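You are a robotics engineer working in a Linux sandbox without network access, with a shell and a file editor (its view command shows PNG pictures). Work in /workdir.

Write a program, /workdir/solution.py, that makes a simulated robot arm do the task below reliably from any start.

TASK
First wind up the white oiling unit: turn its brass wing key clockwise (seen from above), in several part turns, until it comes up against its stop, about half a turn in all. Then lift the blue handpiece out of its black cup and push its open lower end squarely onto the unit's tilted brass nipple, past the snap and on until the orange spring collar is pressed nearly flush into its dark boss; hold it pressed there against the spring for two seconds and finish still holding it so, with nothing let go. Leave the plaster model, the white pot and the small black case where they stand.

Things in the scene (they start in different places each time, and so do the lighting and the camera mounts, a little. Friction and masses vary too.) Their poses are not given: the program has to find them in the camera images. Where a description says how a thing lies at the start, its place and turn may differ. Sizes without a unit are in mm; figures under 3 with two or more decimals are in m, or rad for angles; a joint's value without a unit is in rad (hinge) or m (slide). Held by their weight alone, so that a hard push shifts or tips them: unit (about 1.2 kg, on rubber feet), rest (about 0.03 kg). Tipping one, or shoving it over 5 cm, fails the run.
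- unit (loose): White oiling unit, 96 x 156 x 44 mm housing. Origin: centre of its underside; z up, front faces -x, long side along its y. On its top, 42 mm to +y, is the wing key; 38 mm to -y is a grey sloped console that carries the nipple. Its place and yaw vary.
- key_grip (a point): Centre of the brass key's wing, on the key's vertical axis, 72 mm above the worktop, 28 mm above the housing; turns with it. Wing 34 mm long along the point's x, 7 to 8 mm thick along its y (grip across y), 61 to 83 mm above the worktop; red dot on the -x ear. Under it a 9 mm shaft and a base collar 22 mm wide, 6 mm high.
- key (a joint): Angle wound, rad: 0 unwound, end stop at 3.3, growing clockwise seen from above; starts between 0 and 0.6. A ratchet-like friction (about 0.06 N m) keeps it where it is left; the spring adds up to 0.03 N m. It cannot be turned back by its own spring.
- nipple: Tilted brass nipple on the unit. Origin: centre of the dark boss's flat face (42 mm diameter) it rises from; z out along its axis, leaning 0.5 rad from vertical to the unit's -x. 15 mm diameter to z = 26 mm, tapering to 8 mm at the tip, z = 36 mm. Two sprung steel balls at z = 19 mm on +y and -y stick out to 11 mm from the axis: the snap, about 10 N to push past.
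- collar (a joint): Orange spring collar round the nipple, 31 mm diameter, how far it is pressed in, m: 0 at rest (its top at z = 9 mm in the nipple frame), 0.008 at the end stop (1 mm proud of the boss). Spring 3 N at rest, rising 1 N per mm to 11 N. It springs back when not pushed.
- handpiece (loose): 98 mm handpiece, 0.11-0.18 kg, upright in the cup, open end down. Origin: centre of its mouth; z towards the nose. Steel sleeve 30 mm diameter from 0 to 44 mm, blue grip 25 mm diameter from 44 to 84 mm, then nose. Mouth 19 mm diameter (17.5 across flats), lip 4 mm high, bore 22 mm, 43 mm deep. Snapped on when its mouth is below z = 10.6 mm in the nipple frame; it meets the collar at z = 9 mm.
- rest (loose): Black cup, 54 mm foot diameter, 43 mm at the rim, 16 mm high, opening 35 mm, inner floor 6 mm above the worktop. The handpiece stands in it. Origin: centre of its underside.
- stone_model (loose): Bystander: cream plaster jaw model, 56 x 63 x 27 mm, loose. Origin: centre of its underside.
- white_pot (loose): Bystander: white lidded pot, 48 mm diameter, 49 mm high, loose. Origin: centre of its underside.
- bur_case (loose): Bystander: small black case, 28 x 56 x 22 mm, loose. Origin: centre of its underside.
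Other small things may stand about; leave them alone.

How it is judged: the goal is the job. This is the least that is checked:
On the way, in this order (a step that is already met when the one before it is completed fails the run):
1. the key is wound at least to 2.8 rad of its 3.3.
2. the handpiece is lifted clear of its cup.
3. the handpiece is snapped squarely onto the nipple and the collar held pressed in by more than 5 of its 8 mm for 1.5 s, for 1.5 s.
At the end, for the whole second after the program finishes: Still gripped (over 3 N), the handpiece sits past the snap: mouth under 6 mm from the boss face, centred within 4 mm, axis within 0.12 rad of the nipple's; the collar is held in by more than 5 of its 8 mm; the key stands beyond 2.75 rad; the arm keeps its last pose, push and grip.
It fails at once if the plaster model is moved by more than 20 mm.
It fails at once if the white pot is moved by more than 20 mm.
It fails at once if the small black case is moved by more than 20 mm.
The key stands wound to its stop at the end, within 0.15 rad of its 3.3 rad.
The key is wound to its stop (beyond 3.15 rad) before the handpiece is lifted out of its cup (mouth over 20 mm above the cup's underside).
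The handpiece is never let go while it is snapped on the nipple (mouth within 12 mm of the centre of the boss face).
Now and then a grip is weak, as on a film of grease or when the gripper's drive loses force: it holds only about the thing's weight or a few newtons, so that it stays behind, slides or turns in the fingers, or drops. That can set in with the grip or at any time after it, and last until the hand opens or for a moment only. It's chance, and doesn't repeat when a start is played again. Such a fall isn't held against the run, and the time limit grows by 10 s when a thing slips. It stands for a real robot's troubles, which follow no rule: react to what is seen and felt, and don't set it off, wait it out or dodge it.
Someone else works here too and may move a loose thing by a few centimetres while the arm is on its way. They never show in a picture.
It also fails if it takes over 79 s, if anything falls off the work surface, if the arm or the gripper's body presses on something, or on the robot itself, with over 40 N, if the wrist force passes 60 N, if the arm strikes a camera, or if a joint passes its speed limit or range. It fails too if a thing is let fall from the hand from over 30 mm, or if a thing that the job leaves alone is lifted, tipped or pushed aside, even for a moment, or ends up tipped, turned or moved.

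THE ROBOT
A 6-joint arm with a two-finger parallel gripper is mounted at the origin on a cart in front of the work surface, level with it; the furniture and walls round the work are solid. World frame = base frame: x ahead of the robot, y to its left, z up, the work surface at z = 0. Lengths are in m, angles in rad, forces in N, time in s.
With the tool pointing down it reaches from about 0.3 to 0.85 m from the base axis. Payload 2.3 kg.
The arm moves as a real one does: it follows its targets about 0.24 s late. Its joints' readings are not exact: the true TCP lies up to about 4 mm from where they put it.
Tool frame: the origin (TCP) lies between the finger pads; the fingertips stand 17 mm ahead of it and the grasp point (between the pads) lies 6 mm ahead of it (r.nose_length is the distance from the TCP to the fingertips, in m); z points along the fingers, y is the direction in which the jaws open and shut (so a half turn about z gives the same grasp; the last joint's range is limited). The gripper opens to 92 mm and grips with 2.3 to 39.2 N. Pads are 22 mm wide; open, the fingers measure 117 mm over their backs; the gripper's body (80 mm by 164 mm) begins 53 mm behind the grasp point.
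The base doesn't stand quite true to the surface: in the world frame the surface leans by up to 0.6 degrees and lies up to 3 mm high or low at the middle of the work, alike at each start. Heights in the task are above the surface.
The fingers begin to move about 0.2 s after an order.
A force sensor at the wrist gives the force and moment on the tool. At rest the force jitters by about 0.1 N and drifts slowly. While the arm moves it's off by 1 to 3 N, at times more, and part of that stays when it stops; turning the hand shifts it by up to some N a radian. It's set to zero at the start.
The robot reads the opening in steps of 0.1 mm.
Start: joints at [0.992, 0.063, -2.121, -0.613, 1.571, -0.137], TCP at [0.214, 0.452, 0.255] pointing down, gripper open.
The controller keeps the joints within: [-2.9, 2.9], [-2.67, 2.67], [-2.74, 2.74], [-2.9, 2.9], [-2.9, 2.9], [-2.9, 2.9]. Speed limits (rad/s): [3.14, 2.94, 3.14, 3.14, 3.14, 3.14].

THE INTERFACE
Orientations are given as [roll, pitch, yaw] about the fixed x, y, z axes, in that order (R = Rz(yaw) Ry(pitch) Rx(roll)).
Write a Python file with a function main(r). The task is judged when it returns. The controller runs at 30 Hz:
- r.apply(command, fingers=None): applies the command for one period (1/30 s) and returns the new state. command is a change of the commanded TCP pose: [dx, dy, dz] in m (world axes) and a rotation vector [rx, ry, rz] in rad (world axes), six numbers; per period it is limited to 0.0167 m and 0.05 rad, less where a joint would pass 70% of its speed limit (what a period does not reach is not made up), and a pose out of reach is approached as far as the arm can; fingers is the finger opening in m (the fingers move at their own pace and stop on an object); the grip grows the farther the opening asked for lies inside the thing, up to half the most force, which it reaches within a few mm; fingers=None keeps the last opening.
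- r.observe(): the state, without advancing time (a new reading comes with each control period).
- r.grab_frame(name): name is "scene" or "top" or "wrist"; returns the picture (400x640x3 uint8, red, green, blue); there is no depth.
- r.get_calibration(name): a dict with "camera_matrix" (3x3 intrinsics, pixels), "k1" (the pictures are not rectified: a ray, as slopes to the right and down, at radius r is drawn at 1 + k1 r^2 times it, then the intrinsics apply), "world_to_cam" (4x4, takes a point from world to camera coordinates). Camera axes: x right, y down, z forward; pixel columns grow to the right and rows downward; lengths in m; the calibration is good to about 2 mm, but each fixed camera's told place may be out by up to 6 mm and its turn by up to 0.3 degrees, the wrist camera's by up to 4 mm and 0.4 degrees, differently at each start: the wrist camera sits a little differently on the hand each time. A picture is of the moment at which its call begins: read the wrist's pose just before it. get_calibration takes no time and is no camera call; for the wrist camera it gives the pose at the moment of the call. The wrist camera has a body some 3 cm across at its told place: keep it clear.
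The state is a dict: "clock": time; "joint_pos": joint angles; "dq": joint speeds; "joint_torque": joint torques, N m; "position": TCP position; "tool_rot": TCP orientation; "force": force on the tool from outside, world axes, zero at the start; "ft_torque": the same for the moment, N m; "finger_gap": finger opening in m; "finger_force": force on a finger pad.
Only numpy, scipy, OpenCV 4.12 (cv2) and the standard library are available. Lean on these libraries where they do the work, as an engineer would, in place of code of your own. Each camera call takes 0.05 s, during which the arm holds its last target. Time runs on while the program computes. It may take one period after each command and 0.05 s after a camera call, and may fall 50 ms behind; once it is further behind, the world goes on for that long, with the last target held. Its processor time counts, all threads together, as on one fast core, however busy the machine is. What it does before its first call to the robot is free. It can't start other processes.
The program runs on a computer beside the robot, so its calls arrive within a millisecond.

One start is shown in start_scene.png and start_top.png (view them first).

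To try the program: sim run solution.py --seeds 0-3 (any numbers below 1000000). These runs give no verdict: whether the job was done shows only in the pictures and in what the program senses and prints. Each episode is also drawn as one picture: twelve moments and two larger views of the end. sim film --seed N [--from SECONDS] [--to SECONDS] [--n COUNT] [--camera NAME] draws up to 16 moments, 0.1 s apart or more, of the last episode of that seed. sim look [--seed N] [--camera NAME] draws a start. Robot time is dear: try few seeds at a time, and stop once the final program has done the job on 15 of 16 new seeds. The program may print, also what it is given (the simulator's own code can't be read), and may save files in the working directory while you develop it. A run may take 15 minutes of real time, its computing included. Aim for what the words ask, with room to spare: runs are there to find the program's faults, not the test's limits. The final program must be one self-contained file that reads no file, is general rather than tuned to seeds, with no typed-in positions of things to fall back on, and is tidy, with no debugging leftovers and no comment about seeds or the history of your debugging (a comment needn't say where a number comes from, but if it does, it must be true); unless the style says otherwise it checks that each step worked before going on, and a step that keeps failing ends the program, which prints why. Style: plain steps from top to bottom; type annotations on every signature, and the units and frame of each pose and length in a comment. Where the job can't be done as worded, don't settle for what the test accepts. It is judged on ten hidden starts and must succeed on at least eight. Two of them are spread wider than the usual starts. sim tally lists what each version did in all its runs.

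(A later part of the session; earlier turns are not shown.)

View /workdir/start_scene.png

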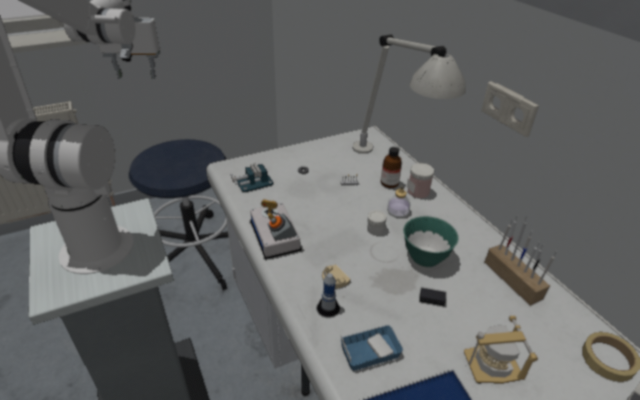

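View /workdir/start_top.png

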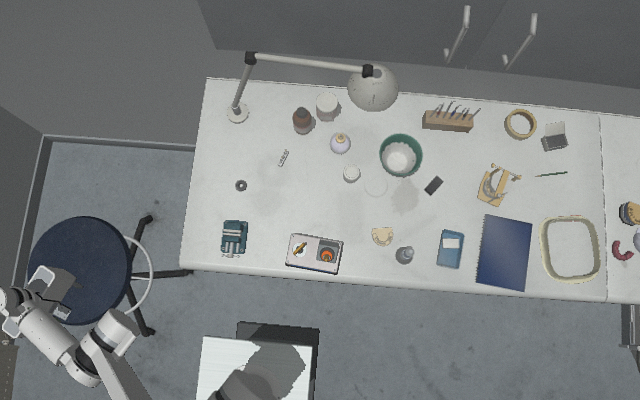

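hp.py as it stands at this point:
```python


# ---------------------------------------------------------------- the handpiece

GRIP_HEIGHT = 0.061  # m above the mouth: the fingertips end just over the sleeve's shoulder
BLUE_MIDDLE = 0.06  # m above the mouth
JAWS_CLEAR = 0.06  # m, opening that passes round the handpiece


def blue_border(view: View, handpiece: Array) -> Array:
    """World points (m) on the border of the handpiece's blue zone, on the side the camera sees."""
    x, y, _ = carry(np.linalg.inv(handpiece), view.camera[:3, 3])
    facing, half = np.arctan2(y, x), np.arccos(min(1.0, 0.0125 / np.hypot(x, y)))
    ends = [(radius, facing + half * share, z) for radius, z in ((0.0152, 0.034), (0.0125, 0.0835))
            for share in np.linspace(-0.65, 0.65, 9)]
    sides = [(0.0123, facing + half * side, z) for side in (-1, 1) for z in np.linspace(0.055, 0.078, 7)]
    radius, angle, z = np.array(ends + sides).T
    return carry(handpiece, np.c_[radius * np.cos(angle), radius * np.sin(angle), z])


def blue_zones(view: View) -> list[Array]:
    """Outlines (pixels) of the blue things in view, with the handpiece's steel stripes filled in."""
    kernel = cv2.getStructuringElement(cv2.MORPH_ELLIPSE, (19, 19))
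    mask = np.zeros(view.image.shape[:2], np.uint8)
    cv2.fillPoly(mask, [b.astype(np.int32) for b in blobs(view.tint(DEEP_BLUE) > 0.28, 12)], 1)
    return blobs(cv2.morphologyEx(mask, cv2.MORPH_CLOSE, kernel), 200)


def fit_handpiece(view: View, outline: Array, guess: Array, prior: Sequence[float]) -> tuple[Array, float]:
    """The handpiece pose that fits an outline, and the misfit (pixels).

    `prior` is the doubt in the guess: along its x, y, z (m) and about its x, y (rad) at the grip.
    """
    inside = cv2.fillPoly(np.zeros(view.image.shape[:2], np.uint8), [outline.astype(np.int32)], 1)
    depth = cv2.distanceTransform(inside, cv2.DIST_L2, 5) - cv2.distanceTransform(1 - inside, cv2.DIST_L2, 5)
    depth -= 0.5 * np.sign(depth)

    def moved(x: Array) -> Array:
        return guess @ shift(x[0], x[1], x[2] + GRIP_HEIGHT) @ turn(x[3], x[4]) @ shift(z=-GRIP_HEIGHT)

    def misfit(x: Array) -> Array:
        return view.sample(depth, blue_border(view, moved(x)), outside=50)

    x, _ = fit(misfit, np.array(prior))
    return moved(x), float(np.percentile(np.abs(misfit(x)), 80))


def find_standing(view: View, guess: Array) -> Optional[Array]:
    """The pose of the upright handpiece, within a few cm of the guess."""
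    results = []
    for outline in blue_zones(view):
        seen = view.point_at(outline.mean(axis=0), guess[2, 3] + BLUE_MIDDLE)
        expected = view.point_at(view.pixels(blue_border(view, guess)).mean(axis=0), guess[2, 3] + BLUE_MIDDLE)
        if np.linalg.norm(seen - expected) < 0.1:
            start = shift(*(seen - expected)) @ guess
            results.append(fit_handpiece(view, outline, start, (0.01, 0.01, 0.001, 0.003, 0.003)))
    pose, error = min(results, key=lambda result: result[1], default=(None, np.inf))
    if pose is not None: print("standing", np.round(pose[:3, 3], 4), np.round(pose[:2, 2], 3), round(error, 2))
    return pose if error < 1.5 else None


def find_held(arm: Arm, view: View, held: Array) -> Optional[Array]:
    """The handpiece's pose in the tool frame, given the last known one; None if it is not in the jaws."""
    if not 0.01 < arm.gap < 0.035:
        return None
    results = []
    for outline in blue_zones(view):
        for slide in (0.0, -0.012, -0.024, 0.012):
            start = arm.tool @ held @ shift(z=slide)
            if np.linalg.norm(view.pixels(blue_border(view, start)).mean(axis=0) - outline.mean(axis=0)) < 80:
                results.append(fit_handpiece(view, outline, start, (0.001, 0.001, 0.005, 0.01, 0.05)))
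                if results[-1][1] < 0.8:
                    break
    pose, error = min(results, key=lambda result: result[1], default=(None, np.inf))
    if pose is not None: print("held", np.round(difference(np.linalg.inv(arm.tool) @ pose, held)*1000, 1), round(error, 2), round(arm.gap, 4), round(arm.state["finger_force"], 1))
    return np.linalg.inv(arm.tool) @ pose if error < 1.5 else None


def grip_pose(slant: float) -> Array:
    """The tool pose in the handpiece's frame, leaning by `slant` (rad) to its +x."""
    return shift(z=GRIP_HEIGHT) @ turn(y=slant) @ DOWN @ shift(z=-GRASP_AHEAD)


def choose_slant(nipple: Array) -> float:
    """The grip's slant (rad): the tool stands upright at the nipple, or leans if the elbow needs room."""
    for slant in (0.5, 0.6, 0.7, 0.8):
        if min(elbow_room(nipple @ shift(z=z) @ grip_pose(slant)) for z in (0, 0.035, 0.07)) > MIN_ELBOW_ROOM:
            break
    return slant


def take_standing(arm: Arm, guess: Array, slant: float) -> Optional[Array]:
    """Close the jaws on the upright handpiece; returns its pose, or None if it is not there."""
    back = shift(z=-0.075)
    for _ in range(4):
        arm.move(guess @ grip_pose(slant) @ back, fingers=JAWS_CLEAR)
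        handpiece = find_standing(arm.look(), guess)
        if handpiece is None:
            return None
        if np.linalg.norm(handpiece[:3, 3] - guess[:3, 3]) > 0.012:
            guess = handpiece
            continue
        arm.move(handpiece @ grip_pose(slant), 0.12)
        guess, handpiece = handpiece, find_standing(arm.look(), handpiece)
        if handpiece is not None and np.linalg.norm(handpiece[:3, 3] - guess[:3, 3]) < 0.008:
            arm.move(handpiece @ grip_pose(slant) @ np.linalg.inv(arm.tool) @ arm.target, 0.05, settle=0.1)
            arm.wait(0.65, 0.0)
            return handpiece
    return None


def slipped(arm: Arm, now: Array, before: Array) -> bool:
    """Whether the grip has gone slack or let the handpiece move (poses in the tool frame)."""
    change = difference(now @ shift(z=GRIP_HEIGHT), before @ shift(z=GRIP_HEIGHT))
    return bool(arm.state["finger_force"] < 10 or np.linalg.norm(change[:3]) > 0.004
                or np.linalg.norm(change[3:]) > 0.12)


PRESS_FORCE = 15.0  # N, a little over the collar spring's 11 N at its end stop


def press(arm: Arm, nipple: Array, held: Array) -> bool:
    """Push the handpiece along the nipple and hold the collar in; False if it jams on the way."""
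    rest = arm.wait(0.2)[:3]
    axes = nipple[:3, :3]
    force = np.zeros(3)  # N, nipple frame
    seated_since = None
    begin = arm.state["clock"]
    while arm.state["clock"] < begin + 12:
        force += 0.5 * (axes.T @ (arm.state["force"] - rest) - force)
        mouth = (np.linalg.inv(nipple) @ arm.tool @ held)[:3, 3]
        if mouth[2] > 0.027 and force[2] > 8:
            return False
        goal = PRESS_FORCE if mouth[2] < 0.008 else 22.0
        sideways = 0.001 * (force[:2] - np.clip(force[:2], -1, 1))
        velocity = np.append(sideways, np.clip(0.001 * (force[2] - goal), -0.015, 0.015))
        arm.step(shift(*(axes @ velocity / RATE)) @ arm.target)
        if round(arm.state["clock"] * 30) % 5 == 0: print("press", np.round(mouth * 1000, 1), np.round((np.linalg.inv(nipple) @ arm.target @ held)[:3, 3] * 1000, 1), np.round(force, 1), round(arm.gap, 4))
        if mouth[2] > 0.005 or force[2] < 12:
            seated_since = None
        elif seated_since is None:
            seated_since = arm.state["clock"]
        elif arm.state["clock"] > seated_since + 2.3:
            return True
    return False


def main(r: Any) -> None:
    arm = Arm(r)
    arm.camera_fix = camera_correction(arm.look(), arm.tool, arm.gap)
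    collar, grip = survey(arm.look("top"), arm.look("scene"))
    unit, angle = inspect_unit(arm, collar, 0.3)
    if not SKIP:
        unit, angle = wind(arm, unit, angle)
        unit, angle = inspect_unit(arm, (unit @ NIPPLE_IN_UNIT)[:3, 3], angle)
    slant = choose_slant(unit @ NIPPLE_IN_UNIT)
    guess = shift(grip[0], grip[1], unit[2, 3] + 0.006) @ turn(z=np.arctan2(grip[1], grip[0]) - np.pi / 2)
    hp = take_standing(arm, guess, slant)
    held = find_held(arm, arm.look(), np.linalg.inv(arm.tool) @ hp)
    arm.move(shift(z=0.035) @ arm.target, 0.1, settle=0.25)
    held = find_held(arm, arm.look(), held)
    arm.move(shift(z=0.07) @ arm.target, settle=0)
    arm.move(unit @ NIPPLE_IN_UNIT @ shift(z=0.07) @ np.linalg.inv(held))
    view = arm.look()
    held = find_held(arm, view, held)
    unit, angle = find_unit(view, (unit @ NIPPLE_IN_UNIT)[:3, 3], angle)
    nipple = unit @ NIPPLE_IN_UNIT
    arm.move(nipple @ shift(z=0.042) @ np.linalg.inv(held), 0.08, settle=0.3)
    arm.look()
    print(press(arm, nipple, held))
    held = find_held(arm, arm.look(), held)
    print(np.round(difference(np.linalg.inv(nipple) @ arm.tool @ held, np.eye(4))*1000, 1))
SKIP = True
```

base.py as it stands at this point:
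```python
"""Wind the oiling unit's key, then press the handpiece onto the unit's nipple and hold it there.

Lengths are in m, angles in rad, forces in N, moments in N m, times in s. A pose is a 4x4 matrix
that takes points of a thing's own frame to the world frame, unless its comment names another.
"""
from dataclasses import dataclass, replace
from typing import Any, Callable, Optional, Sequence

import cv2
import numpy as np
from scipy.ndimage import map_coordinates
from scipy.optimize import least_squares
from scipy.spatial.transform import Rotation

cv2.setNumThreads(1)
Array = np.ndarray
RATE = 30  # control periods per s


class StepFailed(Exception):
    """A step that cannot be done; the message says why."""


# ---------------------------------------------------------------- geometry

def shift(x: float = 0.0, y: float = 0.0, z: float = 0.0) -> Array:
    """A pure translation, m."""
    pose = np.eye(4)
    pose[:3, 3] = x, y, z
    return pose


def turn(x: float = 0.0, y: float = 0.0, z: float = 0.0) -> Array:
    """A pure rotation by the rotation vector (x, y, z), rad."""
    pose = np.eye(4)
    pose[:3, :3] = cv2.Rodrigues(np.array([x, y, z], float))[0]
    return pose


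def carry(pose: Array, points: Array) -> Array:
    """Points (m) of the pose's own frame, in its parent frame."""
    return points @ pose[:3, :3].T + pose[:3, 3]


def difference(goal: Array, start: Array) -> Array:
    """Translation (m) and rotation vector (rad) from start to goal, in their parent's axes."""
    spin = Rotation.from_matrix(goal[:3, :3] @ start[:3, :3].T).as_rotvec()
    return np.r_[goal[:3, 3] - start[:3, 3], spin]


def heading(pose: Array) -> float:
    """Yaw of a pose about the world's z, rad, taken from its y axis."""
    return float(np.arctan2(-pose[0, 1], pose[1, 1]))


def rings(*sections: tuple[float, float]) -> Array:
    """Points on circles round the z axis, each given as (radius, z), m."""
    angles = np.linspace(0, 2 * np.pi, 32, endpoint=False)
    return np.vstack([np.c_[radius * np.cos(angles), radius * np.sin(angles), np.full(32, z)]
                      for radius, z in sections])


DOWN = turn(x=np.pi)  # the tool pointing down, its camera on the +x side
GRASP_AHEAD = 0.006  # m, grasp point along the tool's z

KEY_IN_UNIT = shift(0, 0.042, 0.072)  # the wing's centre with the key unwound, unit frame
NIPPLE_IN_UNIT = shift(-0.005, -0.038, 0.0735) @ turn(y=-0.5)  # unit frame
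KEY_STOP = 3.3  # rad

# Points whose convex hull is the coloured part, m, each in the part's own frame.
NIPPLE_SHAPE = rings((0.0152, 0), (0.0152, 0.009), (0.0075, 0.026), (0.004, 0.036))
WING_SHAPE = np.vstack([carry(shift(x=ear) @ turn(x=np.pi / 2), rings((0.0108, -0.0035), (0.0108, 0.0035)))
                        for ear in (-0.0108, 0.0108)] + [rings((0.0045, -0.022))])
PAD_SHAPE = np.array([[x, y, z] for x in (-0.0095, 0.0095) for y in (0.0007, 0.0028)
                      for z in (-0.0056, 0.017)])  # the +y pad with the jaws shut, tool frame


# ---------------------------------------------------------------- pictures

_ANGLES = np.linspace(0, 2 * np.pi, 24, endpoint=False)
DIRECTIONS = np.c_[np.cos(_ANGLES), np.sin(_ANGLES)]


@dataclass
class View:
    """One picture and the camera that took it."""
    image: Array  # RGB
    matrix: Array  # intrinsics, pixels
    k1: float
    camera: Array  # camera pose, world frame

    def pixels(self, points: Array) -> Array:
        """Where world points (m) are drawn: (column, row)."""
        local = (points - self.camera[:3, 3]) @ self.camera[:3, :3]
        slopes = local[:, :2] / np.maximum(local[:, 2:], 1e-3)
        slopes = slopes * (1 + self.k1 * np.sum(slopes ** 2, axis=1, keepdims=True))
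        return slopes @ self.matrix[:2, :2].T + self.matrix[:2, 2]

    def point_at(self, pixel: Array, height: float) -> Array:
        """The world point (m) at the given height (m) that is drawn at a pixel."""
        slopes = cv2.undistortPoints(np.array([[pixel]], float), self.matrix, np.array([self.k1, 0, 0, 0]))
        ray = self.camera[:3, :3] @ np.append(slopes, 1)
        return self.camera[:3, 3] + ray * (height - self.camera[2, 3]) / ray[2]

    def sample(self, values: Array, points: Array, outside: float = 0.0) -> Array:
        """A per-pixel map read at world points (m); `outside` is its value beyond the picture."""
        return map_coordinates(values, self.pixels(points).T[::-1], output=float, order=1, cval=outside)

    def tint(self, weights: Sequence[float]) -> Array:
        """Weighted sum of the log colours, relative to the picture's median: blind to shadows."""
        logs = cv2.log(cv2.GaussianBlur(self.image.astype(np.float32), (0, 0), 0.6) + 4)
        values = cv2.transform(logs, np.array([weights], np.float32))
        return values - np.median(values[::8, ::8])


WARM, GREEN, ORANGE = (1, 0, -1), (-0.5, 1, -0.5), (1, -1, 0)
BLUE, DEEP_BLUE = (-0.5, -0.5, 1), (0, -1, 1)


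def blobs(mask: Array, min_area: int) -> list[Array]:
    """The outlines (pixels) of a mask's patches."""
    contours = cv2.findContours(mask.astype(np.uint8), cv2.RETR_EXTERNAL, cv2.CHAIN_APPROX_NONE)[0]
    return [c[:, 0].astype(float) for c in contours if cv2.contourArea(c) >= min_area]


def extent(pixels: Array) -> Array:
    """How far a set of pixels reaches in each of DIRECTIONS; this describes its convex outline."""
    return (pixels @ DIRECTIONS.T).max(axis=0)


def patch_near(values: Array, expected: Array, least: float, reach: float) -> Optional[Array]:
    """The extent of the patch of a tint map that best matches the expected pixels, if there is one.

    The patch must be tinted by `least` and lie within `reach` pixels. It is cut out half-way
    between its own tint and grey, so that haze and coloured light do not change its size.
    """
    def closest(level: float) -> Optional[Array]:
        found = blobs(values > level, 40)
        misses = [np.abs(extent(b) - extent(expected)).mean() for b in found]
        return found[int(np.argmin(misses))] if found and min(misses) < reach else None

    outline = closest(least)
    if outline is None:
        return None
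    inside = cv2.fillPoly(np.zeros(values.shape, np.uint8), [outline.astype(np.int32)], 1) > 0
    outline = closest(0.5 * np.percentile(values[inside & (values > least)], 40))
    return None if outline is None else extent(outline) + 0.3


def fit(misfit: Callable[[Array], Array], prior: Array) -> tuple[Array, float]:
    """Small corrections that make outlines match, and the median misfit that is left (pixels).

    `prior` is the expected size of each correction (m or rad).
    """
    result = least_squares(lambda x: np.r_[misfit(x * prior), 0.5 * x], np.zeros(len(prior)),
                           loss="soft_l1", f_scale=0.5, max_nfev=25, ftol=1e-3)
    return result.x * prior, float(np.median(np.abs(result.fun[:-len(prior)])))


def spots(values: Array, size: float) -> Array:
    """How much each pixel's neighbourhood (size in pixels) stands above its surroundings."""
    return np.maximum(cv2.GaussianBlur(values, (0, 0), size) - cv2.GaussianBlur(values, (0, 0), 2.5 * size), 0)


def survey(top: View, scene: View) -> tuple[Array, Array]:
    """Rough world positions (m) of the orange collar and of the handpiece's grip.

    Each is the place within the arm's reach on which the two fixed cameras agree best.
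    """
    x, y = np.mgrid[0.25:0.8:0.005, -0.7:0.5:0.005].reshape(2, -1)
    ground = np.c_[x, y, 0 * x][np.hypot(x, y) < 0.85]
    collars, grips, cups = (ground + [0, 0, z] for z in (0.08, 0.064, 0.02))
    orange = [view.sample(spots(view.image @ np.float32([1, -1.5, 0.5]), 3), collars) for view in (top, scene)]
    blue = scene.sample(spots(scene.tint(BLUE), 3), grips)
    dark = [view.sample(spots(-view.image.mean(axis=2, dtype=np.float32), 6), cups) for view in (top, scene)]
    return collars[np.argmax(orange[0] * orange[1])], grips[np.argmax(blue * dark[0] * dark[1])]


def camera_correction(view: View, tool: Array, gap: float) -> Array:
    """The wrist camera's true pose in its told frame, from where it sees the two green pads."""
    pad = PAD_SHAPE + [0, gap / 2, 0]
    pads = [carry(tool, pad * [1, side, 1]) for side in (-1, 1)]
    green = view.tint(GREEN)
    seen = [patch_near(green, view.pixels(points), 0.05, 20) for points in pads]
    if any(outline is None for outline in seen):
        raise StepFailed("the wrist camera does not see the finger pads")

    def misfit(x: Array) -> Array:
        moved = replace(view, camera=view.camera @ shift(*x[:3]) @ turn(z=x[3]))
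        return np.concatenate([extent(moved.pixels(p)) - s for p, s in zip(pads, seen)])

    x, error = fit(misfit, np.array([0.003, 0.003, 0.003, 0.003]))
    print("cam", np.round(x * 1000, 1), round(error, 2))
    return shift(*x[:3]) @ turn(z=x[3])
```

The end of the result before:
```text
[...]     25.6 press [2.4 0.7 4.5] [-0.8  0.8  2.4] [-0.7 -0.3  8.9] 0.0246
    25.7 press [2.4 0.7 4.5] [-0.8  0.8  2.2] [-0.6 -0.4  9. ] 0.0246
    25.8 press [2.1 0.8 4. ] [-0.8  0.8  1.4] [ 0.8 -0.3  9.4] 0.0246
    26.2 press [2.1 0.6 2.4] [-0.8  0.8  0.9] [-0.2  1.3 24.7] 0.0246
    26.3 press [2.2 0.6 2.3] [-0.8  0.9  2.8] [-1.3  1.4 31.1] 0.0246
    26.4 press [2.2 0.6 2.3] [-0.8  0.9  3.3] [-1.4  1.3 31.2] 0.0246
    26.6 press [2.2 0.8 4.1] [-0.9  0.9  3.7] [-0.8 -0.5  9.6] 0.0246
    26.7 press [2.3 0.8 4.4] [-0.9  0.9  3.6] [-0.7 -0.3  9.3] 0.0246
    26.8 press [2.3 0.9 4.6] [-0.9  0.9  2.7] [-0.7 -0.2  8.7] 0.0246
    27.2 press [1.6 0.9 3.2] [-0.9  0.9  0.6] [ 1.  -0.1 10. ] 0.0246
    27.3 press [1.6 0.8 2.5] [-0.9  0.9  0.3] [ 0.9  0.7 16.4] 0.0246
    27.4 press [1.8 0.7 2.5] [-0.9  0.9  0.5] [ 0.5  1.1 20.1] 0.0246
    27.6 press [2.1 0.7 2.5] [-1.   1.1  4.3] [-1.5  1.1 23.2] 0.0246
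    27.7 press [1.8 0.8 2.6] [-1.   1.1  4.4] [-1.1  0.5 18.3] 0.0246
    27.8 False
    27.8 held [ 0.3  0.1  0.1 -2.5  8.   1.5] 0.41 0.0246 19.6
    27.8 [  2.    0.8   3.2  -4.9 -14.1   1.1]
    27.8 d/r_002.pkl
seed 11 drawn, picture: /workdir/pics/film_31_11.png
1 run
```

```bash
cd /workdir; python3 - <<'E'
s=open('hp.py').read()
s=s[:s.index('def take_standing')]
s+='''def take_standing(arm: Arm, guess: Array, slant: float) -> Optional[Array]:
    """Close the jaws on the upright handpiece; returns its pose, or None if it is not there.

    The hand leans sideways as seen from the base: that needs no reach, and no room behind the cup.
    """
    guess = shift(*guess[:3, 3]) @ turn(z=np.arctan2(guess[1, 3], guess[0, 3]) - np.pi / 2)
    for _ in range(4):
        arm.move(guess @ grip_pose(slant) @ shift(z=-0.075), fingers=JAWS_CLEAR)
        handpiece = find_standing(arm.look(), guess)
        if handpiece is None:
            return None
        miss, guess = distance(handpiece, guess), handpiece
        if miss > 0.012:
            continue
        arm.move(guess @ grip_pose(slant), 0.12)
        handpiece = find_standing(arm.look(), guess)
        if handpiece is not None and distance(handpiece, guess) < 0.008:
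            arm.move(handpiece @ grip_pose(slant) @ np.linalg.inv(arm.tool) @ arm.target, 0.05, settle=0.1)
            arm.wait(0.65, 0.0)
            return handpiece
    return None


def find_lying(view: View, worktop: float) -> Optional[Array]:
    """The pose (x axis up) of the handpiece lying on the worktop, whose height (m) is given."""
    results = []
    for outline in blue_zones(view):
        points = np.array([view.point_at(p, worktop + 0.02) for p in outline[::3]])[:, :2]
        centre, size, _ = cv2.minAreaRect(points.astype(np.float32))
        if not (0.018 < min(size) < 0.045 and 0.04 < max(size) < 0.075):
            continue
        along = np.linalg.svd(points - points.mean(axis=0), full_matrices=False)[2][0]
        for yaw in np.arctan2(along[1], along[0]) + np.array([0, np.pi]):
            start = shift(*centre, worktop + 0.015) @ turn(z=yaw) @ turn(y=-np.pi / 2) @ shift(z=-BLUE_MIDDLE)
            pose, error = fit_handpiece(view, outline, start, (0.002, 0.01, 0.01, 0.2, 0.02))
            # A steel stripe lies near the mouth's end of the blue zone, and plain blue opposite.
            stripe, plain = view.sample(view.tint(DEEP_BLUE),
                                        carry(pose, np.array([[0.015, 0, 0.0405], [0.0125, 0, 0.074]])))
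            print("lying", np.round(pose[:3, 3], 4), np.round(pose[:3, 2], 3), round(error, 2), round(stripe, 2), round(plain, 2))
            if stripe < 0.5 * plain:
                results.append((pose, error))
    pose, error = min(results, key=lambda result: result[1], default=(None, np.inf))
    return pose if error < 1.5 else None


def take_lying(arm: Arm, middle: Array, worktop: float) -> Optional[Array]:
    """Search round a world point (m) for the fallen handpiece and close the jaws on it; returns its pose."""
    arm.move(within_reach(shift(*arm.target[:2, 3], max(0.2, arm.target[2, 3])) @ DOWN), settle=0)
    for ahead in (0.0, -0.1, 0.08):
        arm.move(within_reach(shift(min(middle[0] - 0.05 + ahead, 0.55), middle[1], 0.22) @ DOWN), fingers=0.092)
        handpiece = find_lying(arm.look(), worktop)
        if handpiece is not None:
            break
    for _ in range(4):
        if handpiece is None:
            return None
        grasp = shift(z=0.004) @ handpiece @ grip_pose(LYING_SLANT)
        if elbow_room(grasp) < MIN_ELBOW_ROOM:
            raise StepFailed("the fallen handpiece lies where the arm cannot grip it")
        arm.move(within_reach(shift(z=0.06) @ grasp @ shift(x=-0.02, z=-0.04)), fingers=0.05)
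        before, handpiece = handpiece, find_lying(arm.look(), worktop)
        if handpiece is not None and distance(handpiece, before) < 0.008:
            arm.move(shift(z=0.03) @ handpiece @ grip_pose(LYING_SLANT), 0.15, settle=0)
            arm.move(shift(z=0.004) @ handpiece @ grip_pose(LYING_SLANT), 0.05)
            arm.wait(0.65, 0.0)
            return handpiece
    return None


def slipped(arm: Arm, now: Array, before: Array) -> bool:
    """Whether the grip has gone slack or let the handpiece move (poses in the tool frame)."""
    change = difference(now @ shift(z=GRIP_HEIGHT), before @ shift(z=GRIP_HEIGHT))
    return bool(arm.state["finger_force"] < 10 or np.linalg.norm(change[:3]) > 0.004
                or np.linalg.norm(change[3:]) > 0.12)


def put_down(arm: Arm, place: Array, held: Array) -> None:
    """Set the handpiece (`held`, tool frame) back at the pose it was taken from, and let go."""
    mouth = arm.tool @ held
    if np.linalg.norm(mouth[:2, 3] - place[:2, 3]) > 0.03:
        arm.move(shift(z=CARRY_HEIGHT) @ place @ np.linalg.inv(held), settle=0)
    if mouth[2, 3] > place[2, 3] + 0.018:
        arm.move(shift(z=0.016) @ place @ np.linalg.inv(held), 0.15, settle=0.2)
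    rest = arm.wait(0.2)
    while (arm.target @ held)[2, 3] > place[2, 3] - 0.001 and arm.state["force"][2] < rest[2] + 3:
        arm.step(shift(z=-0.012 / RATE) @ arm.target)
    arm.wait(0.6, JAWS_CLEAR)


def press(arm: Arm, nipple: Array, held: Array) -> bool:
    """Push the handpiece (`held`, tool frame) onto the nipple and hold the collar in.

    The hand gives way sideways. False if it jams or slips while it can still be drawn back.
    """
    arm.move(nipple @ shift(z=0.042) @ np.linalg.inv(held), 0.08, settle=0.2)
    rest = arm.wait(0.2)[:3]
    to_nipple, axes, gripped = np.linalg.inv(nipple), nipple[:3, :3], held
    force = np.zeros(3)  # N on the hand, nipple frame
    seated_since = None
    for period in range(1, 16 * RATE):
        if period % 20 == 0:
            seen = find_held(arm, arm.look(), held)
            held = held if seen is None else seen
        force += 0.5 * (axes.T @ (arm.state["force"] - rest) - force)
        mouth = to_nipple @ arm.tool @ held
        height, commanded = mouth[2, 3], (to_nipple @ arm.target @ held)[2, 3]
        if period % 6 == 0: print("press", np.round(mouth[:3, 3] * 1000, 1), round(commanded * 1000, 1), np.round(mouth[:2, 2], 3), np.round(force, 1), round(arm.gap, 4))
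        if height > 0.027 and (force[2] > 6 or slipped(arm, held, gripped)):
            return False
        if commanded < -0.012:
            break

        if commanded > 0.006:  # down the nipple and over the snap
            advance = np.clip(0.001 * (22 - force[2]), -0.002, 0.011)
        else:  # against the spring, to rest lightly on the collar's stiff end stop
            advance = np.clip(0.0007 * (np.clip(force[2], 12.5, 20) - force[2]), -0.001, 0.005)
        sideways = np.clip(0.0006 * (force[:2] - np.clip(force[:2], -1.5, 1.5)), -0.003, 0.003)
        arm.step(shift(*(axes @ np.append(sideways, -advance) / RATE)) @ arm.target)

        if height > 0.0055 or force[2] < 10 or mouth[2, 2] < np.cos(0.1):
            seated_since = None
        elif seated_since is None:
            seated_since = arm.state["clock"]
        elif arm.state["clock"] > seated_since + HOLD_TIME:
            return True
    raise StepFailed("the handpiece does not seat squarely on the collar")


def carry_and_press(arm: Arm, unit: Array, handpiece: Array) -> tuple[bool, Optional[Array]]:
    """Lift the gripped handpiece from its pose and press it on, checking the grip at each stage.

    Returns whether it is on, and its pose in the tool frame (None if it has left the jaws).
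    """
    gripped = find_held(arm, arm.look(), np.linalg.inv(arm.tool) @ handpiece)
    held = gripped = np.linalg.inv(arm.tool) @ handpiece if gripped is None else gripped
    for rise in (0.014, CARRY_HEIGHT - 0.014):
        arm.move(shift(z=rise) @ arm.target, 0.15, settle=0.3)
        held = find_held(arm, arm.look(), held)
        if held is None or slipped(arm, held, gripped):
            return False, held

    for aside in (0.0, -0.03, 0.0, 0.03, 0.0):
        arm.move(within_reach(unit @ NIPPLE_IN_UNIT @ shift(y=aside, z=0.075) @ np.linalg.inv(held)))
        view = arm.look()
        held = find_held(arm, view, held)
        if held is None or slipped(arm, held, gripped):
            return False, held
        found = find_unit(view, (unit @ NIPPLE_IN_UNIT)[:3, 3], KEY_STOP)
        if found is None:
            continue
        miss, unit = distance(found[0] @ NIPPLE_IN_UNIT, unit @ NIPPLE_IN_UNIT), found[0]
        if aside == 0 and miss < 0.008 or aside != 0:
            if aside != 0:
                arm.move(within_reach(unit @ NIPPLE_IN_UNIT @ shift(z=0.06) @ np.linalg.inv(held)), settle=0)
            if press(arm, unit @ NIPPLE_IN_UNIT, held):
                return True, held
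            arm.move(shift(*(0.03 * (unit @ NIPPLE_IN_UNIT)[:3, 2])) @ arm.target, 0.1, settle=0)
    raise StepFailed("the handpiece cannot be lined up with the nipple")


# ---------------------------------------------------------------- the job

def wind_to_stop(arm: Arm, collar: Array) -> Array:
    """Wind the key until a look at the whole unit shows it at its stop; returns the unit's pose."""
    unit, angle = inspect_unit(arm, collar, 0.3)
    if SKIP: return unit
    for _ in range(4):
        unit, angle = wind(arm, unit, angle)
        unit, angle = inspect_unit(arm, (unit @ NIPPLE_IN_UNIT)[:3, 3], angle)
        if angle > KEY_STOP - 0.07:
            return unit
    raise StepFailed(f"the key does not turn beyond {angle:.2f} rad")


def fit_to_nipple(arm: Arm, unit: Array, grip: Array) -> None:
    """Fetch the handpiece from its rough place (m, world) and press it on, gripping anew after a slip."""
    worktop = unit[2, 3]
    slant = choose_slant(unit @ NIPPLE_IN_UNIT)
    place = shift(grip[0], grip[1], worktop + CUP_FLOOR)
    in_cup = True
    for _ in range(5):
        handpiece = take_standing(arm, place, slant) if in_cup else None
        if handpiece is not None:
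            place = handpiece
        else:
            in_cup = False
            handpiece = take_lying(arm, (place[:3, 3] + unit[:3, 3]) / 2, worktop)
        if handpiece is None:
            raise StepFailed("the handpiece cannot be found")
        done, held = carry_and_press(arm, unit, handpiece)
        if done:
            return
        print("The grip on the handpiece failed; taking it again.")
        if held is not None:
            put_down(arm, handpiece, held)
        else:
            in_cup = in_cup and np.linalg.norm(arm.tool[:2, 3] - place[:2, 3]) < 0.03
            arm.wait(0.5, JAWS_CLEAR)
    raise StepFailed("the grip on the handpiece keeps failing")


def main(r: Any) -> None:
    """Do the job, or print why it stopped."""
    arm = Arm(r)
    try:
        arm.camera_fix = camera_correction(arm.look(), arm.tool, arm.gap)
        collar, grip = survey(arm.look("top"), arm.look("scene"))
        unit = wind_to_stop(arm, collar)
        fit_to_nipple(arm, unit, grip)
        print("Done: the key is wound and the handpiece is held pressed on the nipple.")
    except StepFailed as reason:
        print(f"Stopped: {reason}.")
SKIP = False
'''
s=s.replace('''JAWS_CLEAR = 0.06  # m, opening that passes round the handpiece
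''','''JAWS_CLEAR = 0.06  # m, opening that passes round the handpiece
CUP_FLOOR = 0.006  # m above the worktop
CARRY_HEIGHT = 0.105  # m, lift before the handpiece is carried
LYING_SLANT = 1.0  # rad between the tool's axis and that of a fallen handpiece
HOLD_TIME = 2.5  # s
''')
open('hp.py','w').write(s)
s=open('base.py').read()
s=s.replace('''def heading(''','''def distance(first: Array, second: Array) -> float:
    """Distance (m) between the origins of two poses."""
    return float(np.linalg.norm(first[:3, 3] - second[:3, 3]))


def heading(''')
open('base.py','w').write(s)
E
cat base.py arm.py key.py hp.py wrap.py > dev.py; sim run dev.py --seeds 14,16,5,10
```

```text
seed 14: ran (32.12 s, 0.05 s of it while the program computed)
  peaks (forces smoothed over 0.04 s; joint_speed as a share of its limit): {'wrist_N': 12.63, 'joint_speed': 0.42}
  printed:
    0.1 cam [ 0.8 -2.6  2.9  3.4] 0.28
    2.9 unit [ 0.5736 -0.0113 -0.0016] 0.025 0.087 0.21
    4.2 key [ 0.4 -0.4  0.   8.5] 0.095 0.05
    8.1 key [-0.1 -0.2  0.1 -8.8] 1.155 0.13
    11.5 key [  0.2   0.2  -0.3 -14.5] 2.213 0.17
    15.4 key [-0.3 -0.1 -0.6  0.9] 2.214 0.19
    19.4 stop 0.23853406895004425 0.00756
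    19.9 key [ 4.00e-01 -1.00e-01  1.20e+00 -1.05e+02] 3.313 0.18
    21.7 unit [ 0.5738 -0.0112 -0.0012] 0.026 3.315 0.2
    24.2 standing [ 0.5638 -0.2019 -0.0255] [0.001 0.002] 2.4
    30.8 Stopped: the handpiece cannot be found.
    30.8 d/r_003.pkl
seed 16: ran (32.12 s, 0.05 s of it while the program computed)
  peaks (forces smoothed over 0.04 s; joint_speed as a share of its limit): {'wrist_N': 7.59, 'joint_speed': 0.42}; upsets: ['unit was moved 20 mm at 2.0 s']
  printed:
    0.1 cam [ 2.2 -3.3  4.   0.7] 0.22
    3.1 unit [ 0.6136 -0.034  -0.0018] 0.265 0.549 0.35
    4.4 key [ 0.7 -0.5  0.5  0.7] 0.549 0.13
    8.2 key [ 0.2  0.3 -0.5 -4.3] 1.462 0.11
    11.5 key [  0.3  -0.2  -0.1 -16.8] 2.364 0.15
    15.4 key [-0.2  0.1  0.   2.9] 2.367 0.13
    19.2 stop 0.22383584028728276 0.007425
    19.8 key [  0.4   0.    0.6 -93.9] 3.316 0.11
    21.5 unit [ 0.6138 -0.0339 -0.0017] 0.264 3.316 0.22
    30.8 Stopped: the handpiece cannot be found.
    30.8 d/r_004.pkl
seed 5: ran (43.21 s, 0.06 s of it while the program computed)
  peaks (forces smoothed over 0.04 s; joint_speed as a share of its limit): {'wrist_N': 13.07, 'joint_speed': 0.42}
  printed:
    0.1 cam [ 0.4  2.5  1.7 -2.8] 0.3
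    3.1 unit [ 4.233e-01 -6.810e-02 -4.000e-04] 0.09 0.416 0.17
    4.4 key [ 0.  -0.3 -1.6 -5.4] 0.411 0.14
    8.2 key [  0.8   0.1   1.5 -32.9] 1.341 0.22
    11.6 key [  0.3  -0.2   0.1 -14.6] 2.305 0.19
    15.4 key [-0.6 -0.2 -1.  -7.1] 2.298 0.16
    19.4 stop 0.23312608931105847 0.0076950000000000005
    20.0 key [   0.3    0.3    0.9 -103.2] 3.324 0.11
    21.7 unit [ 0.4235 -0.0677 -0.0011] 0.088 3.322 0.18
    24.4 standing [ 0.3981 -0.346   0.0045] [0.003 0.002] 0.73
    26.1 standing [ 0.3976 -0.3468  0.0046] [0.013 0.01 ] 0.57
    27.3 held [ 0.5  0.3  1.2 -3.2 21.   1.8] 0.33 0.0246 19.6
    28.1 held [ 0.1 -0.1  0.2  0.8  3.9 -0.5] 0.35 0.0246 19.6
    29.5 held [ 0.   0.   0.  -0.3  0.5  0.2] 0.34 0.0246 19.6
    32.3 held [-0.3 -0.1  0.1  1.8 -6.5 -1. ] 0.37 0.0246 19.6
    32.3 unit [ 0.4233 -0.0673 -0.0009] 0.086 3.32 0.18
    33.8 press [ 1.1  0.2 42.7] 40.2 [-0.003  0.001] [ 0.1 -0.1  0. ] 0.0246
    34.0 press [ 0.9  0.3 41. ] 38.0 [-0.002  0.   ] [ 0.1 -0.1  0. ] 0.0246
    34.2 press [ 0.7  0.4 38.8] 35.8 [-0.002  0.   ] [0.1 0.2 0.1] 0.0246
    34.3 held [ 0.1 -0.1 -0.1  1.2  1.5 -0.7] 0.36 0.0246 19.6
    34.4 press [ 0.8  0.5 36.3] 33.6 [-0.003 -0.001] [-0.1  0.1  0. ] 0.0246
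    34.6 press [ 0.9  0.4 34.5] 31.4 [-0.004 -0.001] [ 0.1  0.1 -0.1] 0.0246
    34.8 press [ 0.8  0.4 32.3] 29.2 [-0.003 -0.001] [ 0.1 -0.1  0. ] 0.0246
    35.0 held [-0.1  0.   0.  -0.7 -2.1  0.4] 0.37 0.0246 19.6
    35.1 press [ 0.7  0.4 29.6] 27.0 [-0.001 -0.001] [-0.   0.2 -0.1] 0.0246
    35.3 press [ 0.7  0.4 27.8] 24.8 [-0.001 -0.   ] [-0.  -0.  -0.1] 0.0246
    35.5 press [ 0.5  0.5 25.6] 22.6 [-0.001 -0.001] [0.1 0.2 0. ] 0.0246
    35.7 held [-0.   0.  -0.  -0.1 -0.2  0.1] 0.37 0.0246 19.6
    35.7 press [ 0.3  0.6 23.4] 20.4 [-0.    -0.001] [-0.   0.   0.2] 0.0246
    35.9 press [ 0.4  0.4 21.1] 18.2 [-0.001  0.   ] [-0.1 -1.1  1.9] 0.0246
    36.1 press [ 1.2  0.1 19.3] 16.0 [-0.002  0.001] [ 0.5 -0.6  4.4] 0.0246
    36.3 press [ 0.8  0.3 16.9] 13.8 [-0.001 -0.   ] [ 0.8 -0.8  3.2] 0.0246
    36.4 held [-1.3  0.1 -1.  -1.6  8.1  0.9] 0.39 0.0246 20.0
    36.6 press [-0.1  0.3 15.7] 13.1 [-0.009  0.002] [ 0.6 -1.2  1.1] 0.0246
    36.8 press [-0.   0.3 13.9] 10.9 [-0.009  0.001] [ 0.3 -1.4 -0.7] 0.0246
    37.0 press [-0.1  0.5 11.7] 8.7 [-0.009  0.001] [-0.1 -0.8 -0.5] 0.0246
    37.1 held [ 0.7  0.   0.9 -0.2  3.4  0.1] 0.42 0.0246 19.6
    37.2 press [0.3 0.4 8. ] 5.6 [-0.013  0.001] [-0.2  0.1  2.4] 0.0246
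    37.4 press [0.4 0.2 6.5] 4.6 [-0.013  0.002] [-0.3  0.3  4.1] 0.0246
    37.6 press [0.5 0.2 5.4] 3.6 [-0.013  0.002] [-0.1  0.5  4.7] 0.0246
    37.9 held [-0.6  0.1 -1.  -1.8 11.1  1. ] 0.43 0.0246 20.0
    37.9 press [0.5 0.  5.6] 3.8 [-0.024  0.004] [0.2 0.6 5.7] 0.0246
    38.1 press [ 0.5 -0.   4.5] 2.9 [-0.024  0.004] [0.7 0.6 6.5] 0.0246
    38.3 press [ 0.5 -0.1  3.7] 2.1 [-0.024  0.004] [0.8 0.5 7.3] 0.0246
    38.5 press [ 0.5 -0.1  2.9] 1.4 [-0.024  0.004] [0.8 0.5 8. ] 0.0246
    38.6 held [ 0.2 -0.3  0.   4.4 11.7 -2.7] 0.42 0.0246 20.9
    38.7 press [0.7 0.2 2. ] 0.7 [-0.036 -0.001] [0.8 0.7 8.8] 0.0246
    38.9 press [0.7 0.2 1.5] 0.2 [-0.036 -0.001] [0.5 0.8 9.2] 0.0246
    39.1 press [0.8 0.2 1. ] -0.3 [-0.036 -0.   ] [0.7 0.9 9.7] 0.0246
    39.3 held [ -0.7   0.   -0.    0.4 -10.1  -0.3] 0.5 0.0246 21.7
    39.4 press [0.3 0.2 0.8] -0.3 [-0.026 -0.001] [ 0.8  1.  10.2] 0.0246
    39.6 press [0.3 0.2 0.5] -0.6 [-0.027 -0.001] [ 0.8  1.1 10.5] 0.0246
    39.8 press [0.3 0.2 0.3] -0.8 [-0.027 -0.001] [ 0.6  1.1 10.8] 0.0246
    40.0 held [ 0.1 -0.1 -0.1  0.5  7.  -0.3] 0.43 0.0246 22.7
    40.0 press [0.6 0.2 0.1] -1.0 [-0.034 -0.001] [ 0.7  1.4 12.3] 0.0246
    40.2 press [ 0.7  0.1 -0. ] -1.0 [-0.034 -0.001] [ 0.6  1.7 13.9] 0.0246
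    40.4 press [ 0.7  0.1 -0. ] -1.0 [-0.034 -0.001] [ 0.5  1.7 14.2] 0.0246
    40.6 press [ 0.7  0.1 -0.1] -1.0 [-0.034 -0.001] [ 0.5  1.6 14.2] 0.0246
    40.7 held [-0.1 -0.2 -0.1  3.5 -1.5 -2.2] 0.32 0.0246 23.4
    40.9 press [0.7 0.3 0.1] -0.8 [-0.033 -0.005] [ 0.6  1.5 14.1] 0.0246
    41.1 press [0.7 0.3 0.1] -0.8 [-0.033 -0.005] [ 0.6  1.5 14.3] 0.0246
    41.3 press [0.7 0.3 0.1] -0.8 [-0.033 -0.005] [ 0.6  1.5 14.2] 0.0246
    41.5 held [ 0.1 -0.   0.2 -0.3  4.   0.2] 0.35 0.0246 23.4
    41.5 press [ 0.6  0.3 -0.2] -1.1 [-0.037 -0.005] [ 0.5  1.5 14.1] 0.0246
    41.7 press [ 0.6  0.3 -0.2] -1.1 [-0.037 -0.005] [ 0.5  1.6 14.2] 0.0246
    41.9 Done: the key is wound and the handpiece is held pressed on the nipple.
    41.9 d/r_006.pkl
seed 10: ran (43.61 s, 0.06 s of it while the program computed)
  peaks (forces smoothed over 0.04 s; joint_speed as a share of its limit): {'wrist_N': 13.28, 'joint_speed': 0.42}
  printed:
    0.1 cam [ 4.2 -2.4  0.1  2.1] 0.27
    3.7 unit [ 0.6082 -0.2216 -0.0024] -0.225 0.328 0.16
    5.2 key [ 0.5 -0.8  0.  -0.3] 0.328 0.06
    9.0 key [  0.1  -0.3   0.1 -13.7] 1.305 0.15
    12.3 key [ -0.2   0.2   0.  -14.6] 2.287 0.15
    16.2 key [ 0.   0.2 -0.3 -5.9] 2.281 0.06
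    20.1 stop 0.25099727669886185 0.007425
    20.7 key [  0.3   0.1   0.2 -89.9] 3.32 0.16
    22.6 unit [ 0.608  -0.2209 -0.0022] -0.23 3.322 0.2
    25.4 standing [ 0.5123 -0.4417  0.004 ] [0.003 0.003] 0.55
    27.0 standing [ 0.5118 -0.442   0.004 ] [0.005 0.006] 0.55
    28.2 held [ 0.7 -0.1  1.9  1.4 33.8 -0.7] 0.37 0.0246 19.6
    28.9 held [ 0.2  0.2  0.5 -2.8  8.2  1.7] 0.34 0.0246 19.6
    30.4 held [ 0.   0.   0.1 -0.4  1.2  0.2] 0.35 0.0246 19.6
    32.9 held [ 0.1 -0.  -0.1  0.2  0.8 -0.1] 0.35 0.0246 19.6
    32.9 unit [ 0.6079 -0.2204 -0.0025] -0.23 3.317 0.23
    34.4 press [ 0.9  0.4 42.7] 40.2 [-0.002  0.   ] [ 0.  -0.   0.2] 0.0246
    34.6 press [ 0.7  0.4 41. ] 38.0 [-0.002  0.   ] [-0.1  0.  -0. ] 0.0246
    34.8 press [ 0.6  0.4 38.8] 35.8 [-0.002  0.   ] [ 0.   0.  -0.2] 0.0246
    34.9 held [-0.1 -0.1  0.1  0.8 -0.4 -0.5] 0.31 0.0246 19.6
    35.0 press [ 0.5  0.5 36.3] 33.5 [-0.001 -0.001] [-0.1  0.1 -0. ] 0.0246
    35.2 press [ 0.6  0.5 34.5] 31.3 [-0.002 -0.001] [-0.1  0.   0.1] 0.0246
    35.5 press [ 0.5  0.5 32.3] 29.1 [-0.002 -0.001] [-0.2  0.  -0.1] 0.0246
    35.6 held [ 0.2 -0.1 -0.2  1.5  1.9 -0.9] 0.31 0.0246 19.6
    35.7 press [ 0.8  0.6 29.6] 27.0 [-0.003 -0.002] [-0.1  0.1 -0. ] 0.0246
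    35.9 press [ 0.8  0.6 27.8] 24.8 [-0.004 -0.002] [-0.   0.  -0.2] 0.0246
    36.1 press [ 0.8  0.6 25.7] 22.6 [-0.003 -0.002] [ 0.1  0.1 -0.1] 0.0246
    36.4 held [-0.2  0.2  0.1 -1.9 -1.5  1.2] 0.34 0.0246 19.6
    36.4 press [ 0.6  0.4 23.5] 20.3 [-0.002 -0.   ] [-0.1  0.   0. ] 0.0246
    36.5 press [ 0.8  0.2 21.2] 18.1 [-0.002  0.   ] [ 0.1 -0.6  0.6] 0.0246
    36.8 press [ 1.3 -0.  19.5] 15.9 [-0.003  0.001] [-0.2 -1.1  4.7] 0.0246
    37.0 press [ 0.6  0.3 17. ] 13.7 [-0.002  0.   ] [-0.  -1.3  2.4] 0.0246
    37.1 held [ 0.1  0.3 -0.1 -4.4  1.8  2.7] 0.37 0.0246 19.6
    37.2 press [ 0.5  0.1 14.2] 11.6 [-0.003  0.005] [ 0.3 -1.7  0.2] 0.0246
    37.4 press [ 0.4 -0.  12.3] 9.4 [-0.003  0.005] [ 0.3 -2.4 -1.5] 0.0246
    37.6 press [ 0.6  0.3 10.2] 7.2 [-0.004  0.004] [ 0.1 -1.3 -1. ] 0.0246
    37.8 held [-0.1 -0.2  0.1  3.  -1.2 -1.8] 0.34 0.0246 19.6
    37.9 press [0.9 0.7 7.7] 5.3 [-0.003  0.001] [-0.3  0.1  2.3] 0.0246
    38.0 press [1.1 0.4 6.4] 4.3 [-0.004  0.001] [-0.4  0.6  4.2] 0.0246
    38.2 press [1.1 0.1 5.3] 3.3 [-0.004  0.001] [-0.1  0.6  5.2] 0.0246
    38.5 held [ 0.3  0.  -0.1 -1.1  6.3  0.7] 0.4 0.0246 19.6
    38.5 press [1.3 0.1 4.3] 2.3 [-0.01   0.003] [0.  0.4 6.4] 0.0246
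    38.7 press [1.2 0.1 3.2] 1.5 [-0.01   0.003] [-0.   0.4  7.2] 0.0246
    38.9 press [1.3 0.  2.5] 0.9 [-0.01   0.003] [-0.2  0.6  8. ] 0.0246
    39.1 press [1.3 0.  1.8] 0.3 [-0.01   0.003] [-0.3  0.6  8.7] 0.0246
    39.2 held [-0.   0.3 -0.1 -3.4 -0.6  2.1] 0.42 0.0246 19.6
    39.4 press [ 1.4 -0.3  1.3] -0.1 [-0.009  0.007] [-0.6  0.7  9.4] 0.0246
    39.5 press [ 1.4 -0.3  0.9] -0.5 [-0.009  0.007] [-0.7  0.7  9.9] 0.0246
    39.8 press [ 1.4 -0.3  0.5] -0.9 [-0.009  0.007] [-0.8  0.7 10.2] 0.0246
    39.9 held [-0.1 -0.   0.1  0.5 -0.4 -0.3] 0.37 0.0246 19.6
    40.0 press [ 1.3 -0.2  0. ] -1.2 [-0.009  0.006] [-0.9  0.9 10.6] 0.0246
    40.2 press [ 1.5 -0.4 -0.1] -1.4 [-0.009  0.007] [-0.9  0.8 12.1] 0.0246
    40.4 press [ 1.7 -0.5 -0.2] -1.4 [-0.009  0.007] [-1.2  0.8 13.5] 0.0246
    40.6 held [-0.  -0.1 -0.   1.4 -0.4 -0.8] 0.41 0.0246 19.6
    40.6 press [ 1.7 -0.3 -0.1] -1.4 [-0.009  0.005] [-1.3  0.9 14.1] 0.0246
    40.9 press [ 1.7 -0.4 -0.1] -1.4 [-0.009  0.006] [-1.3  0.9 13.9] 0.0246
    41.0 press [ 1.7 -0.4 -0.1] -1.4 [-0.009  0.006] [-1.2  0.9 14. ] 0.0246
    41.2 press [ 1.7 -0.4 -0.1] -1.4 [-0.009  0.006] [-1.2  0.9 13.9] 0.0246
    41.4 held [ 0.  -0.1 -0.   1.7  0.2 -1.1] 0.41 0.0246 19.6
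    41.5 press [ 1.7 -0.2 -0.1] -1.4 [-0.009  0.003] [-1.3  0.8 14. ] 0.0246
    41.7 press [ 1.8 -0.2 -0.1] -1.4 [-0.009  0.003] [-1.2  0.8 14. ] 0.0246
    41.9 press [ 1.8 -0.2 -0.1] -1.4 [-0.009  0.003] [-1.2  0.9 14. ] 0.0246
    42.1 held [ 0.  -0.  -0.   0.5  0.3 -0.3] 0.41 0.0246 19.6
    42.1 press [ 1.8 -0.2 -0.1] -1.4 [-0.01   0.003] [-1.3  0.9 14. ] 0.0246
    42.2 Done: the key is wound and the handpiece is held pressed on the nipple.
    42.2 d/r_005.pkl
seed 5 drawn, picture: /workdir/pics/film_35_5.png
seed 10 drawn, picture: /workdir/pics/film_35_10.png
seed 14 drawn, picture: /workdir/pics/film_35_14.png
seed 16 drawn, picture: /workdir/pics/film_35_16.png
4 run
```

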